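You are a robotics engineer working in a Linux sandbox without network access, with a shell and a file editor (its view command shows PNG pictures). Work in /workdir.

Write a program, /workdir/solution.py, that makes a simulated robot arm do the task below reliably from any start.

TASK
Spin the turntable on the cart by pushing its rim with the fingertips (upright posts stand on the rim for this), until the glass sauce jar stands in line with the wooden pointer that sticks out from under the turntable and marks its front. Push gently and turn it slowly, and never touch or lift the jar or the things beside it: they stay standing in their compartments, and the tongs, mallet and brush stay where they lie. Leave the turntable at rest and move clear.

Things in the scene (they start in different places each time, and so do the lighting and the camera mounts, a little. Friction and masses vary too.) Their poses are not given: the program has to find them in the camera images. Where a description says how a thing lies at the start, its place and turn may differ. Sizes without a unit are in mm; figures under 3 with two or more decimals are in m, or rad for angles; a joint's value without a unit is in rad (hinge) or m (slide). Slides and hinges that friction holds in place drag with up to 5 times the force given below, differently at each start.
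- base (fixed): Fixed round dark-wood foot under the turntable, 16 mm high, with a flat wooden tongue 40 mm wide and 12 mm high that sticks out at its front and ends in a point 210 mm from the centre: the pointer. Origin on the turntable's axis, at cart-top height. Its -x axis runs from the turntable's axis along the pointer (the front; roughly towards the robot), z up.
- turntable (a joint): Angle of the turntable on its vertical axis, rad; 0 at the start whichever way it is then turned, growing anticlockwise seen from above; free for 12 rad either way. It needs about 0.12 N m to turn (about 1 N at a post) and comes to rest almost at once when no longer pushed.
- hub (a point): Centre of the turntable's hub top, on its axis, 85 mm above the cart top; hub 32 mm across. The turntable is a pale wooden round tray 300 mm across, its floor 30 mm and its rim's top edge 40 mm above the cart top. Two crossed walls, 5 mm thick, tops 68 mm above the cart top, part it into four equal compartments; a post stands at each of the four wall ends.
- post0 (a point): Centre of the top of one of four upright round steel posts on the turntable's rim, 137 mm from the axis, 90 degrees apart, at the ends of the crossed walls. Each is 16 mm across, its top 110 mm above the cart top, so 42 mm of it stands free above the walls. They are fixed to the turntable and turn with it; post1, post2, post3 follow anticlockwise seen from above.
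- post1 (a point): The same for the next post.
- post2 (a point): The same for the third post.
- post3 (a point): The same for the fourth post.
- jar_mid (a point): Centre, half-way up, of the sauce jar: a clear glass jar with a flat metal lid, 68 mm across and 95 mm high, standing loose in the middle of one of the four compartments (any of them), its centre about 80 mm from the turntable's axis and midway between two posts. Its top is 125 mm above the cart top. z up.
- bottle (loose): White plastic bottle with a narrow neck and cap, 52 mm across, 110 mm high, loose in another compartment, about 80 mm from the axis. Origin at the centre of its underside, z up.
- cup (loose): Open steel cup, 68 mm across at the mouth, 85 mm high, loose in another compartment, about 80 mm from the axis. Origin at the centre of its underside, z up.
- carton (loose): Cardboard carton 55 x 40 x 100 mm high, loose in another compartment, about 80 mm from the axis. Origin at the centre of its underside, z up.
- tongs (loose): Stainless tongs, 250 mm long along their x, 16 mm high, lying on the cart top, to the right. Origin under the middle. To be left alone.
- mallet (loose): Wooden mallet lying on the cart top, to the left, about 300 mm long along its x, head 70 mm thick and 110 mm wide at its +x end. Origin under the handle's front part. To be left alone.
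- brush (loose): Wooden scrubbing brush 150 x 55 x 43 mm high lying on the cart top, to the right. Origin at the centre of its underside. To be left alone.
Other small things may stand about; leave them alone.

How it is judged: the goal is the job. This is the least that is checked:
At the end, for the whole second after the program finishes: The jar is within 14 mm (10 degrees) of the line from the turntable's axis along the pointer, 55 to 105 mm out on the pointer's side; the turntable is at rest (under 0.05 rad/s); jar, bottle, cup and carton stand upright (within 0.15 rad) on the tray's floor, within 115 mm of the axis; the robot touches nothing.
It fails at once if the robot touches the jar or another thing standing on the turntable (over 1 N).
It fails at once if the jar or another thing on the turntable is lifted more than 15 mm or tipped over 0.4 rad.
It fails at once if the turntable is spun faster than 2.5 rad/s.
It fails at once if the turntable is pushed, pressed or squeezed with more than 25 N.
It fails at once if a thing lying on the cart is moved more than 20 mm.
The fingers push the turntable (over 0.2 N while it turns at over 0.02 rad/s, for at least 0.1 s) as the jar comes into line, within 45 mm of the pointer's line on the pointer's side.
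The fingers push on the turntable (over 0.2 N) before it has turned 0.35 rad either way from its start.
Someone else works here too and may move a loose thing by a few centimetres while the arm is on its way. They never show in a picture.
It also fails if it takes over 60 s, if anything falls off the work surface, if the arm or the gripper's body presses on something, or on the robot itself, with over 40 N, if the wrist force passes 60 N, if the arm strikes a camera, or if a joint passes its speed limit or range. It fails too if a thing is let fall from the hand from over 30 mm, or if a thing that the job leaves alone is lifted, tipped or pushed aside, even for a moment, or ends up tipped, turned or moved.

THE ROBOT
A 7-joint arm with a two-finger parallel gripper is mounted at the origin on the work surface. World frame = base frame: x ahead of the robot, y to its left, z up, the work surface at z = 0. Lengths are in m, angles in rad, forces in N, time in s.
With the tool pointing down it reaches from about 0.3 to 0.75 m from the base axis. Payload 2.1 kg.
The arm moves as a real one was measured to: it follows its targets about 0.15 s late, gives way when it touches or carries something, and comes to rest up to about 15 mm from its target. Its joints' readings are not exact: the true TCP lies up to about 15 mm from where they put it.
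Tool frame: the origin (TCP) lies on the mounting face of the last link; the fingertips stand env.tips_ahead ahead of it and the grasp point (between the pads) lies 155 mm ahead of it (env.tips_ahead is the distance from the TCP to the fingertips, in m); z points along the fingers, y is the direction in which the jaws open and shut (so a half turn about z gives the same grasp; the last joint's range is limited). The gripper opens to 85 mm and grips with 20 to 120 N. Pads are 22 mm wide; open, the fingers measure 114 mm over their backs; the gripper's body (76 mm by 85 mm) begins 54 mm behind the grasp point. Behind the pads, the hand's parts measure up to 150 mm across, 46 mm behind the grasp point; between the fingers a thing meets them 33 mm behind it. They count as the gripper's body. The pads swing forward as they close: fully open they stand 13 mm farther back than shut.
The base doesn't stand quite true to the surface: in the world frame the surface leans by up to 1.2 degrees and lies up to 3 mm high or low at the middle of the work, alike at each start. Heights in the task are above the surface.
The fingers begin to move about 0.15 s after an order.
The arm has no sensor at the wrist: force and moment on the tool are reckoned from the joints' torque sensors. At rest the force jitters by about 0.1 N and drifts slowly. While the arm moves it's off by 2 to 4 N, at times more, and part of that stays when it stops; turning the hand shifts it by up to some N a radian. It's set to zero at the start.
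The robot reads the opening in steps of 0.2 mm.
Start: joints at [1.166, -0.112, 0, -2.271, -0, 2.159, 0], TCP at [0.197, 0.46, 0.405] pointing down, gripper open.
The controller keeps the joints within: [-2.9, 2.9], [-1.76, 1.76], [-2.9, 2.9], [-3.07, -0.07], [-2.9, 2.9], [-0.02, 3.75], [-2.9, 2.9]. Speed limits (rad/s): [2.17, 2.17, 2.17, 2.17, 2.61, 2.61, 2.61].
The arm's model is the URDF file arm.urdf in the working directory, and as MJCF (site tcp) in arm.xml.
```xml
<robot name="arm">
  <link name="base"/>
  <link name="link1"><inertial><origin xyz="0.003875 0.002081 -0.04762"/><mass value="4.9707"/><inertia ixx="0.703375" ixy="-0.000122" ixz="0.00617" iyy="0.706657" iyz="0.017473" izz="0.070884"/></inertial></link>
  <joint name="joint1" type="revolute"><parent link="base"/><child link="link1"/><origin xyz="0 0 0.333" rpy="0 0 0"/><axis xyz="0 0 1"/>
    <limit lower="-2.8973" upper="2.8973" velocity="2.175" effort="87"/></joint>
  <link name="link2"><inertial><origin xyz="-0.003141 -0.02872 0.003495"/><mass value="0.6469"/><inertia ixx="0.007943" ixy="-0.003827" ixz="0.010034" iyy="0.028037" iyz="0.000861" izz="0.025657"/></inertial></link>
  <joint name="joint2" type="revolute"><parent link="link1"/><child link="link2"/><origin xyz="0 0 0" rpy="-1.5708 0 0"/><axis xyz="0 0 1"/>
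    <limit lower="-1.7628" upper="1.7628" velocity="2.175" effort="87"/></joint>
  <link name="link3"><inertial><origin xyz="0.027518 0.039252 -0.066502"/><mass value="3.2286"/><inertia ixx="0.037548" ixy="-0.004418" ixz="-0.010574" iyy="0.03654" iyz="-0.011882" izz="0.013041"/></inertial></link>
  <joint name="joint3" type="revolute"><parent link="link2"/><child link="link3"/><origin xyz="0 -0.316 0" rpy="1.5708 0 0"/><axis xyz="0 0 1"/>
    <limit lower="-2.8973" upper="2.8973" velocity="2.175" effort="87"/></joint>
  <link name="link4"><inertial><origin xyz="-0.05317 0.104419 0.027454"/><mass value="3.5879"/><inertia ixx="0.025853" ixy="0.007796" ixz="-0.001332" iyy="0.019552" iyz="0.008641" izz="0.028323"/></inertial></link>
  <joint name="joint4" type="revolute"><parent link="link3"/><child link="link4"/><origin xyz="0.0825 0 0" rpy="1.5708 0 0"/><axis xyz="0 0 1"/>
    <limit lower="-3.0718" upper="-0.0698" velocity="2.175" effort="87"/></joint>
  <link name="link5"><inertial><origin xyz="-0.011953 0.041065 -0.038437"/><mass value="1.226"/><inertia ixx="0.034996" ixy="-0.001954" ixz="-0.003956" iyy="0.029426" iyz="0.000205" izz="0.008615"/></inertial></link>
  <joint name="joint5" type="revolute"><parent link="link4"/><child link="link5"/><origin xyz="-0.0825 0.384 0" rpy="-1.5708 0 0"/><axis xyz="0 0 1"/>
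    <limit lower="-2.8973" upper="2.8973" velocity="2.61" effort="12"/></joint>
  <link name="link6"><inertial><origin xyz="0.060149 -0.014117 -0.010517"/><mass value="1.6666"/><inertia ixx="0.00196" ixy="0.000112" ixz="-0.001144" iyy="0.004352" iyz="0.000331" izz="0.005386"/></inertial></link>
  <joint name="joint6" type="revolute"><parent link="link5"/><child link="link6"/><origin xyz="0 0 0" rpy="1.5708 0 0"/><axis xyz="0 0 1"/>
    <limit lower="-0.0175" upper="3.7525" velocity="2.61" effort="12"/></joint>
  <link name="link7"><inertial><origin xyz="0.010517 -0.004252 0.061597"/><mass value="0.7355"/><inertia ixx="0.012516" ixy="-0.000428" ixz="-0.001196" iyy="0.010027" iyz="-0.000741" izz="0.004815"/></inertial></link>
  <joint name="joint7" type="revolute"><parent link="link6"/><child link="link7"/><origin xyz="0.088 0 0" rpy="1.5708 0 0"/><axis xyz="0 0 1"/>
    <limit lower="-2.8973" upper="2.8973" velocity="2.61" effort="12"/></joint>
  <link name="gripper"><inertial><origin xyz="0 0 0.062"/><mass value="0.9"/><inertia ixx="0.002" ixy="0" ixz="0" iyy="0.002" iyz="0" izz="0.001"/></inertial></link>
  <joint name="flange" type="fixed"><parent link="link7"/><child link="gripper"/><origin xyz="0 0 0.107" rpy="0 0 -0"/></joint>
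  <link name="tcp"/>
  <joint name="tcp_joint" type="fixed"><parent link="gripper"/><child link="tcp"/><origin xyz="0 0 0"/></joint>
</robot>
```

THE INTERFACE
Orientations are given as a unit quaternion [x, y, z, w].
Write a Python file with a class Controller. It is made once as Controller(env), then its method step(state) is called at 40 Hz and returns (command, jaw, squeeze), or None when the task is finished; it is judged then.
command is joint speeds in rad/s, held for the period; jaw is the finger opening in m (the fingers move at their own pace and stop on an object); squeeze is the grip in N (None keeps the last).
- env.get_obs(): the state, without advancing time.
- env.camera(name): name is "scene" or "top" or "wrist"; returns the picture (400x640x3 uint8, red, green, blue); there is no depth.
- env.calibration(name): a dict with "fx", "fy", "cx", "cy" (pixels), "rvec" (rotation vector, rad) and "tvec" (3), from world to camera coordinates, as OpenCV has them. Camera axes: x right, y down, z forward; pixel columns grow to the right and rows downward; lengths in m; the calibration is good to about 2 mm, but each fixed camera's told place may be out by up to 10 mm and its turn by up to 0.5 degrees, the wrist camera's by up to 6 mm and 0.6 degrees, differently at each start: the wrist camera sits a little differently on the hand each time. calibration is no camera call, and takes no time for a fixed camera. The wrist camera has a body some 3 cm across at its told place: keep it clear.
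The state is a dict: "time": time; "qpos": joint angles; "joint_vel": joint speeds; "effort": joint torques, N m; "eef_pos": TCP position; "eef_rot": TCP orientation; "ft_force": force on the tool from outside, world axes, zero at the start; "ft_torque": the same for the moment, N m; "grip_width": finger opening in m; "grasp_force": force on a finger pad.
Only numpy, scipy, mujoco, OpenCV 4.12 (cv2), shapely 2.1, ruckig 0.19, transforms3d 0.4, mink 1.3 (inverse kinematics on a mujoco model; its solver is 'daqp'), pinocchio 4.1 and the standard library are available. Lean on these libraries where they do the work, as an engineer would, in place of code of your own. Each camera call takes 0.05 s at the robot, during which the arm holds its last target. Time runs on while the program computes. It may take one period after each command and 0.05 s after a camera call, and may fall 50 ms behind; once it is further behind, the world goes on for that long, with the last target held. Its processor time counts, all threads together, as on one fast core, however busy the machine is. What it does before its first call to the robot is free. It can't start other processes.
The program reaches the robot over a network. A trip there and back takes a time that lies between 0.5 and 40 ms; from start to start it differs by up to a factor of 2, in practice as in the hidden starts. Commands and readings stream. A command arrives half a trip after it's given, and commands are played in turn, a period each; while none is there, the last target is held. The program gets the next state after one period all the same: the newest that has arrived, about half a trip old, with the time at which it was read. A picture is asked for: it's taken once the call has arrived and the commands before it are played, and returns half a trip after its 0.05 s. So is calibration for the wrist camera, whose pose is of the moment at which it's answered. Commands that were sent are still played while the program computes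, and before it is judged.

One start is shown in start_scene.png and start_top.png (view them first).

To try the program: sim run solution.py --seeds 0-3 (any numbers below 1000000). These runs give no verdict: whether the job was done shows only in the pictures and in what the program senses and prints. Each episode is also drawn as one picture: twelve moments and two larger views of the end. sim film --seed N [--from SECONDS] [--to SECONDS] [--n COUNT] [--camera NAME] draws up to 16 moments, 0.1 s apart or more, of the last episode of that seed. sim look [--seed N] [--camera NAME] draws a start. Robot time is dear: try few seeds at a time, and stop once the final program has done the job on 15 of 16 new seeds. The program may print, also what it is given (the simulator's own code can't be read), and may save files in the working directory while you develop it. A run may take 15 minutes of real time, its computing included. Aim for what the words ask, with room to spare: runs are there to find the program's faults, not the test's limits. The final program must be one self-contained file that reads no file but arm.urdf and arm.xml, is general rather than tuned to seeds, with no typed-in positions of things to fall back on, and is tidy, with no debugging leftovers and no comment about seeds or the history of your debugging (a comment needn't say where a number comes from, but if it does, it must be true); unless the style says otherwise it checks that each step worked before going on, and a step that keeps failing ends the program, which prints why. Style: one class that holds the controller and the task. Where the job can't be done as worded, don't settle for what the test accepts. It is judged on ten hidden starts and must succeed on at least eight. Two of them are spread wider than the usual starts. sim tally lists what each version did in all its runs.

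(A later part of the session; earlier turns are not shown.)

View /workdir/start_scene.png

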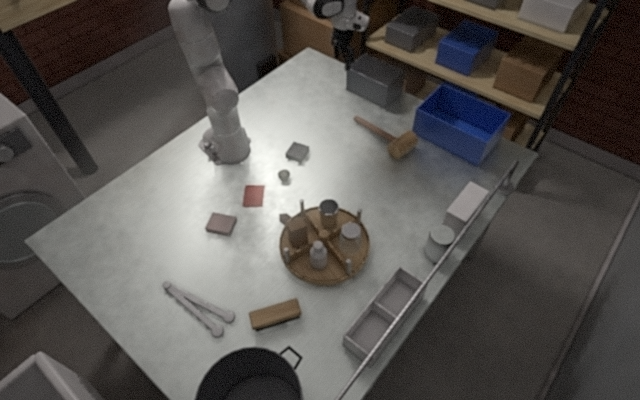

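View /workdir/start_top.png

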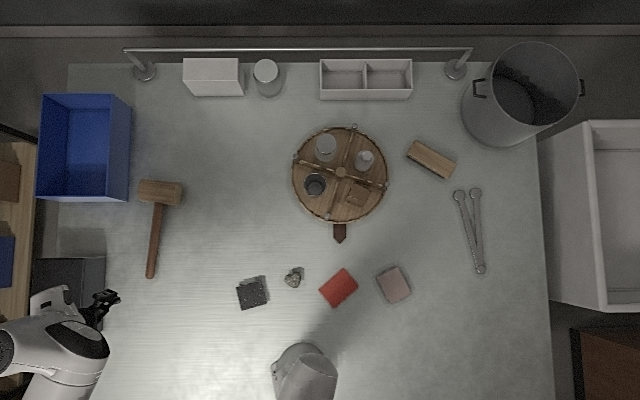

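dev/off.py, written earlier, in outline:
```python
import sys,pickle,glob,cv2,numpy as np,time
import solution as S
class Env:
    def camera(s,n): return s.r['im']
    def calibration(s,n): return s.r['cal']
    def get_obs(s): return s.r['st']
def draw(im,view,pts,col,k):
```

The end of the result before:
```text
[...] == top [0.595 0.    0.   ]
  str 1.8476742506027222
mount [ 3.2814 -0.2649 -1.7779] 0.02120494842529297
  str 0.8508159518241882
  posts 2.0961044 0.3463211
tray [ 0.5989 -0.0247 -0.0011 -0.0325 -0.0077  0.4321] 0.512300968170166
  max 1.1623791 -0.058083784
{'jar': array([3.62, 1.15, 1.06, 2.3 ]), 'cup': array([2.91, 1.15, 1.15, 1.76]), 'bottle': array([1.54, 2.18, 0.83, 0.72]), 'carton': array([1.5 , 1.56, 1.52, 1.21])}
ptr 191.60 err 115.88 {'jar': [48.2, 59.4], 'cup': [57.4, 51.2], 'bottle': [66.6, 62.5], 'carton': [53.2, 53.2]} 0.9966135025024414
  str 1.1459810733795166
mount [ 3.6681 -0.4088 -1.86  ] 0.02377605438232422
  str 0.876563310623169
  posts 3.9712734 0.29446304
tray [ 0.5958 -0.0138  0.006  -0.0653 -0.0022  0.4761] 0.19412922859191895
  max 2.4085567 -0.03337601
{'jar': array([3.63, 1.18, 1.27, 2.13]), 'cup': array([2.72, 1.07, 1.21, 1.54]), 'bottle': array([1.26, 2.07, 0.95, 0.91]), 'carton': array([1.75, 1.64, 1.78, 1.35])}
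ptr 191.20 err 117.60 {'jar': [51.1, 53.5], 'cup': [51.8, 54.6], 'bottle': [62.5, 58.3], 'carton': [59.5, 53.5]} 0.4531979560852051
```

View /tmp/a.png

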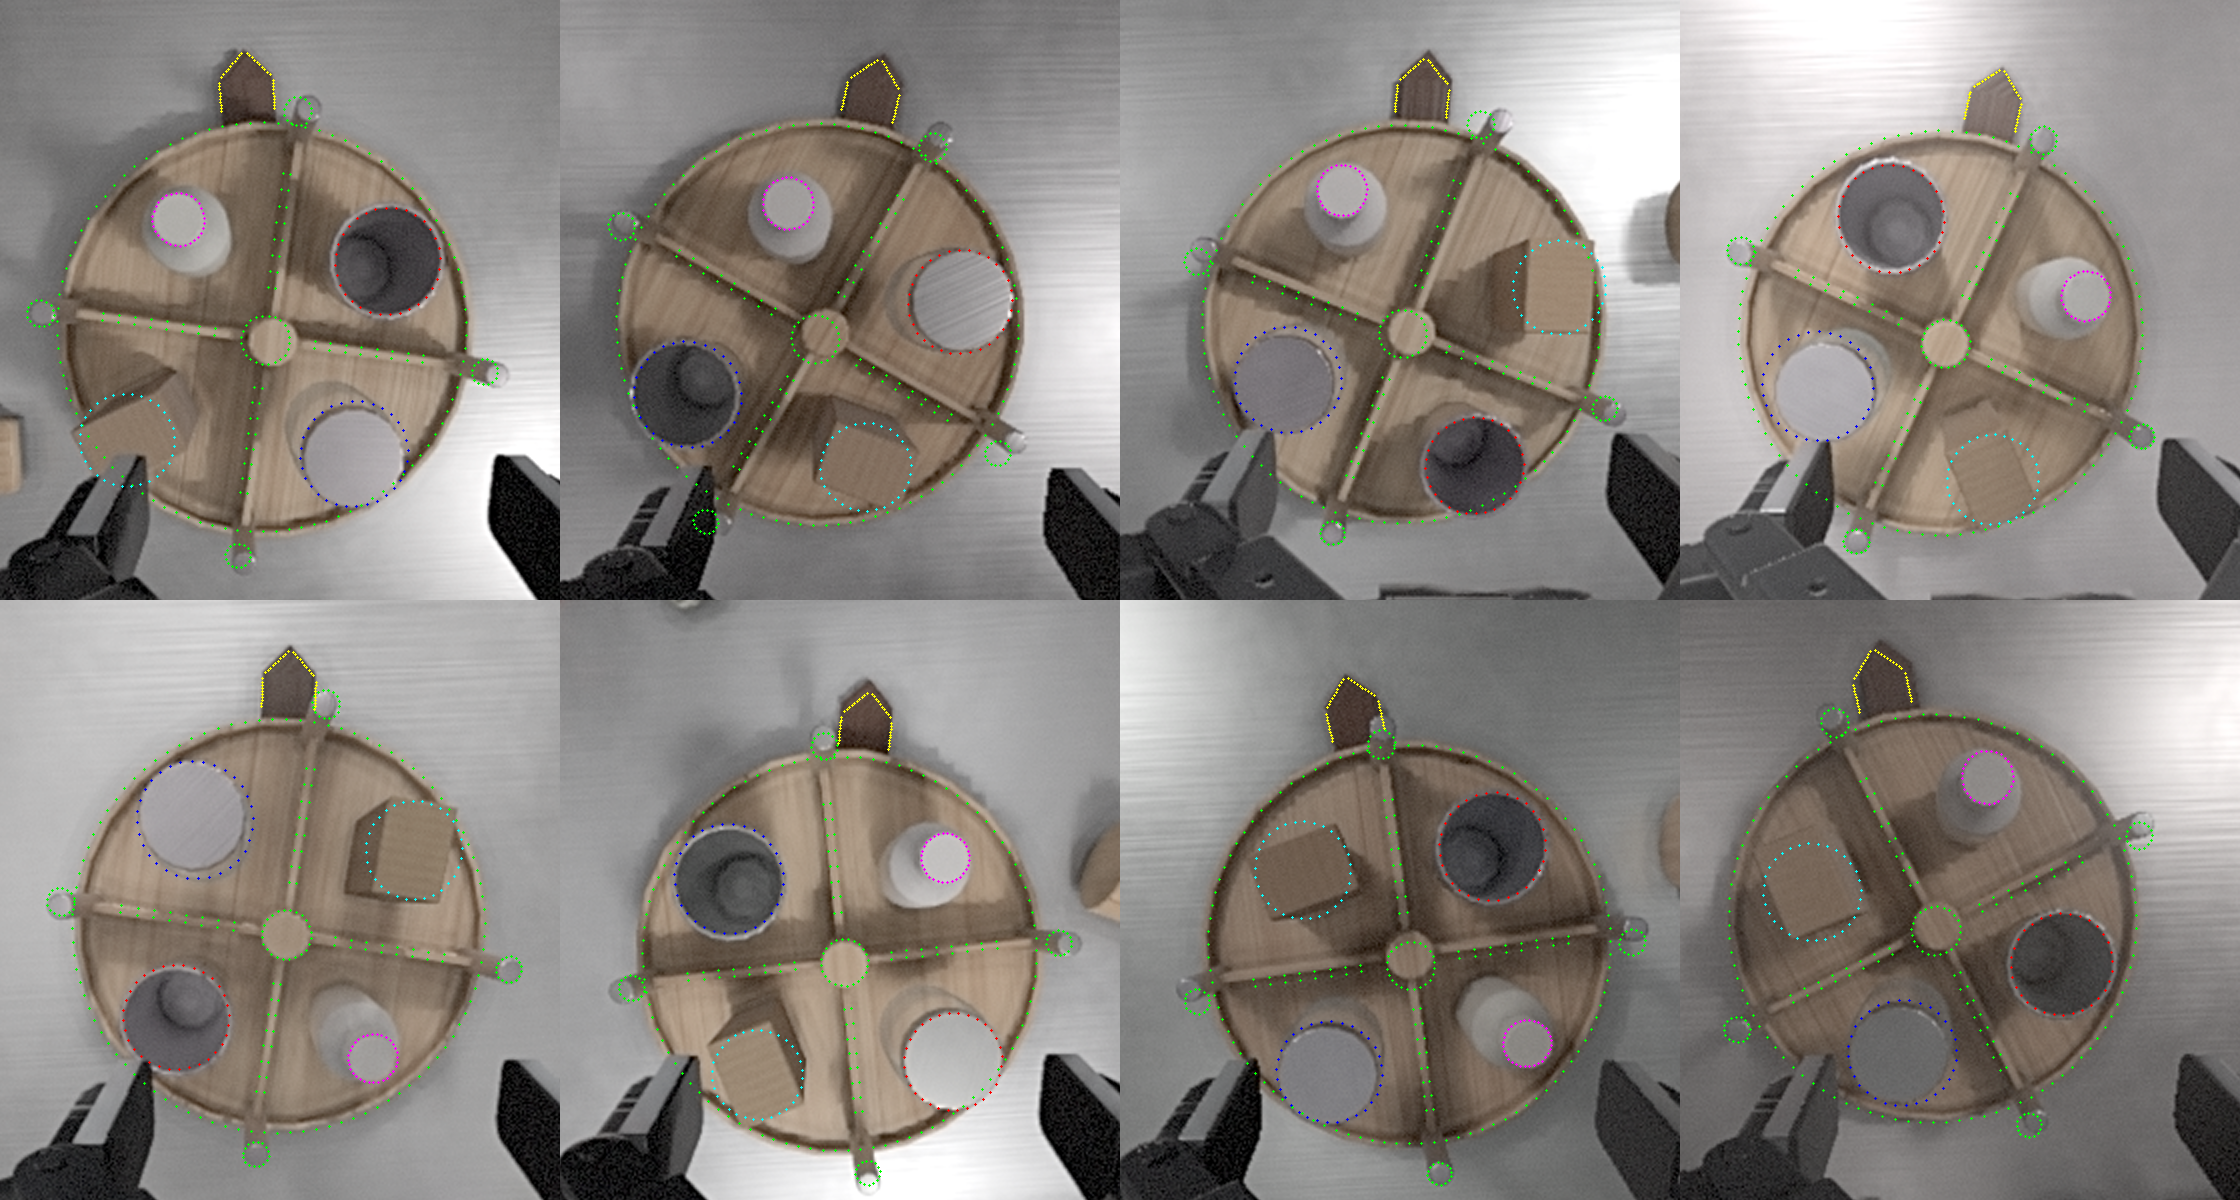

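```bash
cd /workdir; cat > dev/geo.py <<'E'
import sys,io,contextlib; sys.path.insert(0,'dev')
from off import *
from scipy.optimize import least_squares
from scipy.spatial.transform import Rotation as R
D=[]
for f in sorted(glob.glob('data/r_*'))[:8]:
    rec,log=pickle.load(open(f,'rb')); e=Env(); c=S.Controller(e); e.r=rec[0]; cen=c._find_tray()
    for i in (1,2):
      with contextlib.redirect_stdout(io.StringIO()):
        e.r=rec[i]; v=c._picture('wrist'); v.origin+=c._calibrate_mount(v); tray=c._fit_tray(v,cen)
      def proj(P):
          l=(P@v.axes.T+v.origin)@v.lens.T; return l[...,:2]/l[...,2:]
      g=np.arange(-.012,.0121,.0005); G=c._grid(g,g,[0]); pts=[];px=[];sc=[]
      for P,r in [(c._spin([.137,0,.11],a),.0075) for a in S.QUARTERS]+[(np.array([0,0,.085]),.016)]:
          s=c._edge(v,c._to_world(tray,c._ring(r,0,24,.001)+P+G[:,None,None])); pts.append(P); px.append(proj(c._to_world(tray,P+G[s.argmax()]))); sc.append(s.max())
      rr=np.arange(.138,.16,.0003); an=np.linspace(0,2*np.pi,120,endpoint=False)
      P=np.stack([np.cos(an)[:,None]*rr,np.sin(an)[:,None]*rr,0*an[:,None]*rr+.04],-1); W=c._to_world(tray,P)
      val=c._sample(v,W); w=val[...,1]*np.exp(val[...,0]); w=cv2.blur(w,(5,1)); d=w[:,:-8]-w[:,8:]; k=d.argmax(1)+4
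      D.append(dict(v=v,tray=tray,pts=np.array(pts),px=np.array(px),sc=np.array(sc),rim=proj(W[np.arange(120),k])))
def res(x,d,g):
    v=d['v']; rr,k1,fs=g
    def rays(px):
        n=(px-v.lens[:2,2])/v.lens[0,0]/fs; n=n*(1+k1*(n**2).sum(1,keepdims=True)); return np.c_[n,np.ones(len(n))]@v.axes
    Rm=R.from_euler('XYZ',x[3:]).as_matrix(); C=(-v.axes.T@v.origin-x[:3])@Rm
    def hit(px,z): r=rays(px)@Rm; return (C+r*((z-C[2])/r[:,2])[:,None])[:,:2]
    return np.r_[(hit(d['px'],d['pts'][:,2])-d['pts'][:,:2]).ravel()*1000,(np.linalg.norm(hit(d['rim'],.04),axis=1)-rr)*400]
for g in [(.15,0,1),(.149,0,1),(.148,0,1),(.147,0,1),(.146,0,1),(.148,.05,1),(.148,-.05,1),(.15,.05,1),(.15,-.05,1)]:
    rs=[least_squares(res,d['tray'],args=(d,g),loss='cauchy',f_scale=.5,x_scale=[1,1,1,10,10,10]) for d in D]
    print(g,sum(r.cost for r in rs),np.mean([r.x for r in rs],0),np.std([r.x for r in rs],0)[2:5])
    if g==(.148,0,1):
        for r,d in zip(rs,D): print(r.x,r.fun[:10].round(1),d['sc'].round(1))
E
python dev/geo.py
```

```bash
cd /workdir; python - <<'E'
import pickle,glob,numpy as np
np.set_printoptions(precision=3,suppress=True,linewidth=160)
rec,log=pickle.load(open(sorted(glob.glob('data/r_*'))[1],'rb'))
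for i in range(7,len(log),6): print('%.2f'%log[i][0],log[i][1],((log[i][2]-log[i-7][1])*1000).round(1),log[i][4])
E
```

```text
(0.15, 0, 1) 118.96322494963081 [ 0.5759  0.0084  0.0018 -0.0291 -0.0166  0.8521] [0.003  0.0072 0.0067]
(0.149, 0, 1) 110.71403080254963 [ 0.5757  0.0083  0.0044 -0.0288 -0.0168  0.8522] [0.003  0.0073 0.0065]
(0.148, 0, 1) 118.74404014173267 [ 0.5756  0.0082  0.007  -0.0284 -0.0169  0.8521] [0.003  0.007  0.0069]
[ 0.568  -0.171   0.0126 -0.0429 -0.0211  1.4242] [-1.1 -0.   0.1 -0.5  2.2  0.   0.1  0.8 -0.7 -0. ] [1.4 2.  1.8 1.2 3. ]
[ 0.5627 -0.1737  0.0114 -0.0364 -0.0108  1.4147] [-0.7 -0.   0.1 -1.   2.2  0.   0.1  0.9 -0.7 -0. ] [1.2 2.  1.9 1.5 2.9]
[ 0.5861 -0.015   0.0071 -0.0254 -0.0113  1.0382] [-0.8  0.   0.1 -0.8  2.4 -0.1 -8.2 -5.  -0.   1. ] [1.4 1.5 1.1 1.3 2.8]
[ 0.5854 -0.0016  0.0069 -0.0317 -0.009   1.0636] [-18.1 -14.5  -0.1  -1.1   2.    0.2   0.1   1.4  -1.3  -0.2] [1.2 1.6 1.4 1.1 2.7]
[ 0.5755  0.1656  0.0038 -0.0224 -0.0274  1.1559] [-0.3 -0.1 -0.2 -0.9  1.8  0.3  2.1  1.6  0.2 -0.3] [1.5 1.3 1.4 1.3 3.3]
[ 0.5759  0.1674  0.0055 -0.0284 -0.0175  1.1577] [-1.2  0.1  0.1 -0.8  0.3  0.   0.   0.9 -1.  -0.2] [1.4 1.4 1.6 1.6 3.4]
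[ 0.5747 -0.0608  0.0073 -0.0295 -0.0173  1.1234] [-1.5  0.   0.2 -1.   1.2 -1.1 -0.   1.3 -0.6  0.3] [2.1 1.3 1.4 1.6 3.2]
[ 0.581  -0.0513 -0.0002 -0.0277 -0.0135  1.1379] [-1.5  0.2  0.3 -0.6  1.  -0.2 -0.1  0.9 -1.1  0.1] [2.1 1.3 1.5 1.6 3.3]
[ 0.5683 -0.0835  0.009  -0.0347 -0.0171  1.4099] [-0.7 -0.1  0.1 -0.8  0.4 -0.1  0.1  1.3 -0.9  0.3] [1.3 2.  1.9 1.2 2.4]
[ 0.5703 -0.0806  0.0092 -0.029  -0.0158  1.4104] [-0.5 -0.1  0.1 -1.   0.6 -0.1  0.1  0.8 -0.9  0.4] [1.3 1.8 2.  1.1 2.6]
[ 0.5607  0.1106  0.0036 -0.0221 -0.0287  0.0773] [-0.3  0.   0.  -0.6  2.3  0.   0.   0.5  0.  -0. ] [1.3 1.5 2.2 1.7 2.4]
[ 0.557   0.1102  0.0057 -0.025  -0.0164  0.074 ] [-8.6  5.4  0.1 -1.5  2.3  0.1  0.1  0.2 -0.9 -0.1] [1.3 1.4 1.8 1.9 2.4]
[ 0.5793  0.1277  0.0066 -0.013  -0.0316  0.1082] [-1.2 -0.4 -0.2 -1.2  1.7  0.2  0.6  0.6 -0.1 -0. ] [1.6 2.1 2.1 1.3 3.4]
[ 0.5729  0.1221  0.0063 -0.0195 -0.014   0.1036] [-1.9  2.6  0.1 -0.6  1.2  0.1  0.   0.6 -0.1 -0.8] [1.2 2.  2.  1.4 3.3]
[ 0.595  -0.0232  0.0078 -0.0336 -0.0101  0.4572] [-1.1  0.1  0.1 -1.4  0.6  0.1  0.1  2.3 -0.4 -0.3] [1.2 1.4 1.5 1.  2.4]
[ 0.5963 -0.0112  0.0086 -0.0331 -0.0085  0.4781] [-0.9  0.2  0.  -1.2  0.7  0.1 -0.   2.1  0.  -0.5] [1.2 1.5 1.7 1.2 1.9]
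(0.147, 0, 1) 129.40931223339825 [ 0.5754  0.0081  0.0098 -0.0271 -0.0159  0.8489] [0.0029 0.0086 0.0093]
(0.146, 0, 1) 134.31441623233326 [ 0.5752  0.0081  0.0126 -0.0263 -0.0178  0.8514] [0.0029 0.0145 0.0094]
(0.148, 0.05, 1) 119.67141326935374 [ 0.575   0.008   0.0098 -0.0291 -0.0145  0.8522] [0.003  0.0077 0.0074]
(0.148, -0.05, 1) 118.29571615023289 [ 0.5761  0.0085  0.0041 -0.0276 -0.0193  0.8521] [0.0029 0.0067 0.0063]
(0.15, 0.05, 1) 119.84751068357033 [ 0.5754  0.0082  0.0046 -0.0299 -0.0142  0.8522] [0.003  0.0079 0.0073]
(0.15, -0.05, 1) 118.49988117701953 [ 0.5765  0.0087 -0.0011 -0.0284 -0.019   0.8521] [0.003  0.0068 0.0062]
```

```text
0.28 [ 0.201  0.455  0.234  1.156 -0.003] [ 0. -0.  0. -0.  0.] [ 0.  0.  0.  0. -0.  0.  0.]
0.43 [ 0.214  0.441  0.237  1.118 -0.007] [-1.2  2.2 -0.5  4.1  0.7] [-0.001 -0.001 -0.    -0.001 -0.    -0.     0.   ]
0.58 [ 0.238  0.414  0.241  1.051 -0.015] [ 1.5  6.2 -3.4  3.5  2.4] [-0.005 -0.011  0.    -0.008 -0.    -0.005  0.001]
0.73 [ 0.27   0.378  0.247  0.958 -0.026] [ 6.   2.1 -3.6 -8.7 -3.4] [-0.006 -0.029  0.005 -0.019 -0.    -0.011  0.001]
0.88 [ 0.305  0.339  0.254  0.86  -0.038] [ 1.3 -1.4  2.4 -2.4  0.6] [-0.006 -0.034  0.011 -0.025 -0.    -0.009  0.002]
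1.03 [ 0.34   0.3    0.26   0.762 -0.049] [-2.8 -2.   3.8  2.3 13.6] [-0.012 -0.021  0.017 -0.018 -0.001 -0.009  0.004]
1.18 [ 0.375  0.262  0.267  0.664 -0.061] [-1.  -4.1 -2.6 -1.8 13.7] [-0.016 -0.004  0.024  0.    -0.002 -0.021  0.006]
1.33 [ 0.41   0.223  0.273  0.565 -0.073] [-1.6 -2.6 -1.4 -1.2 11.6] [-0.017  0.008  0.029  0.021 -0.003 -0.038  0.009]
1.48 [ 0.445  0.184  0.279  0.467 -0.084] [-2.4  2.2  5.5  1.6 13.1] [-0.021  0.021  0.031  0.03  -0.004 -0.043  0.008]
1.63 [ 0.479  0.145  0.286  0.369 -0.096] [-1.6 -2.  -0.9 -0.1  6. ] [-0.022  0.032  0.03   0.037 -0.003 -0.047  0.006]
1.78 [ 0.514  0.107  0.292  0.27  -0.108] [ 0.2 -3.  -5.8  1.   1.3] [-0.018  0.035  0.03   0.05  -0.003 -0.059  0.011]
1.93 [ 0.549  0.068  0.299  0.172 -0.119] [-0.4  2.9  2.6 19.   5.6] [-0.018  0.036  0.029  0.054 -0.003 -0.065  0.018]
2.08 [ 0.579  0.035  0.304  0.088 -0.13 ] [-3.5 -0.4  3.2 20.9  6. ] [-0.02   0.046  0.028  0.059 -0.002 -0.064  0.032]
2.23 [ 0.599  0.012  0.308  0.031 -0.136] [-2.2 -6.1 -7.1  4.6 -1.4] [-0.015  0.055  0.027  0.07  -0.001 -0.07   0.044]
2.38 [ 0.609  0.002  0.31   0.004 -0.14 ] [  1.9   1.6  -7.2   0.1 -10.8] [-0.011  0.047  0.025  0.068  0.003 -0.07   0.046]
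2.53 [ 0.61  0.    0.31  0.   -0.14] [  1.1   5.6  -0.9  -0.5 -11.7] [-0.016  0.033  0.021  0.054  0.008 -0.06   0.036]
2.68 [ 0.61  0.    0.31  0.   -0.14] [ -0.   -4.2   0.7 -16.4  -9.5] [-0.013  0.025  0.017  0.04   0.012 -0.047  0.028]
2.83 [ 0.61  0.    0.31  0.   -0.14] [ -0.    0.6  -0.6 -12.  -11.7] [-0.004  0.017  0.011  0.028  0.011 -0.035  0.019]
2.98 [ 0.61  0.    0.31  0.   -0.14] [ -0.1   8.7  -0.7   1.4 -12. ] [-0.001  0.008  0.002  0.016  0.008 -0.023  0.011]
3.19 [ 0.61   0.     0.31   0.003 -0.14 ] [ -0.1  -4.5  -0.7 -20.6 -11.9] [-0.    -0.001 -0.001  0.003  0.005 -0.01   0.002]
3.34 [ 0.609  0.001  0.31   0.042 -0.14 ] [ -0.   -1.   -0.3 -12.  -11.2] [ 0.003 -0.009  0.003 -0.009  0.003  0.002 -0.005]
3.49 [ 0.608  0.004  0.31   0.144 -0.14 ] [-0.4  9.3  0.9 -2.8 -9.7] [ 0.002 -0.017 -0.002 -0.022 -0.001  0.015 -0.013]
3.64 [ 0.606  0.008  0.31   0.306 -0.14 ] [ -0.4  -1.    0.3 -16.9  -6. ] [ 0.001 -0.021 -0.005 -0.031 -0.006  0.025 -0.024]
3.79 [ 0.604  0.012  0.31   0.496 -0.14 ] [  0.2  -4.3  -1.  -23.5  -1.3] [ 0.008 -0.025 -0.003 -0.035 -0.013  0.03  -0.031]
3.94 [ 0.602  0.016  0.31   0.658 -0.14 ] [  0.3   7.7   0.1 -14.7  -0.9] [ 0.009 -0.029 -0.004 -0.041 -0.021  0.034 -0.044]
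4.09 [ 0.601  0.019  0.31   0.759 -0.14 ] [-0.7  3.6  1.2 -2.1 -6.2] [ 0.001 -0.031 -0.006 -0.045 -0.018  0.039 -0.06 ]
4.24 [ 0.6    0.02   0.31   0.797 -0.14 ] [-1.3 -8.7 -0.3  6.6 -0.8] [ 0.002 -0.029 -0.003 -0.043 -0.015  0.04  -0.053]
4.39 [ 0.6   0.02  0.31  0.8  -0.14] [-0.7  0.8 -0.7 15.   5.2] [ 0.007 -0.025 -0.001 -0.036 -0.018  0.036 -0.037]
4.54 [ 0.6   0.02  0.31  0.8  -0.14] [-0.7  7.8 -0.  27.8 -0.4] [ 0.002 -0.022 -0.004 -0.032 -0.018  0.032 -0.028]
4.69 [ 0.6   0.02  0.31  0.8  -0.14] [-0.2 -7.   0.2  5.1 -4.2] [-0.002 -0.019 -0.002 -0.027 -0.012  0.029 -0.02 ]
4.84 [ 0.6   0.02  0.31  0.8  -0.14] [-0.1 -7.7  0.2  3.9 -3.5] [ 0.003 -0.016  0.002 -0.022 -0.006  0.025 -0.011]
5.05 [ 0.6   0.02  0.31  0.8  -0.14] [-0.7  8.8  0.1 31.5 -1.9] [-0.    -0.013 -0.003 -0.017 -0.     0.022 -0.002]
5.20 [ 0.6   0.02  0.31  0.8  -0.14] [-0.1 -7.3  0.2  4.1 -4.1] [-0.004 -0.01  -0.003 -0.013  0.006  0.018  0.006]
```

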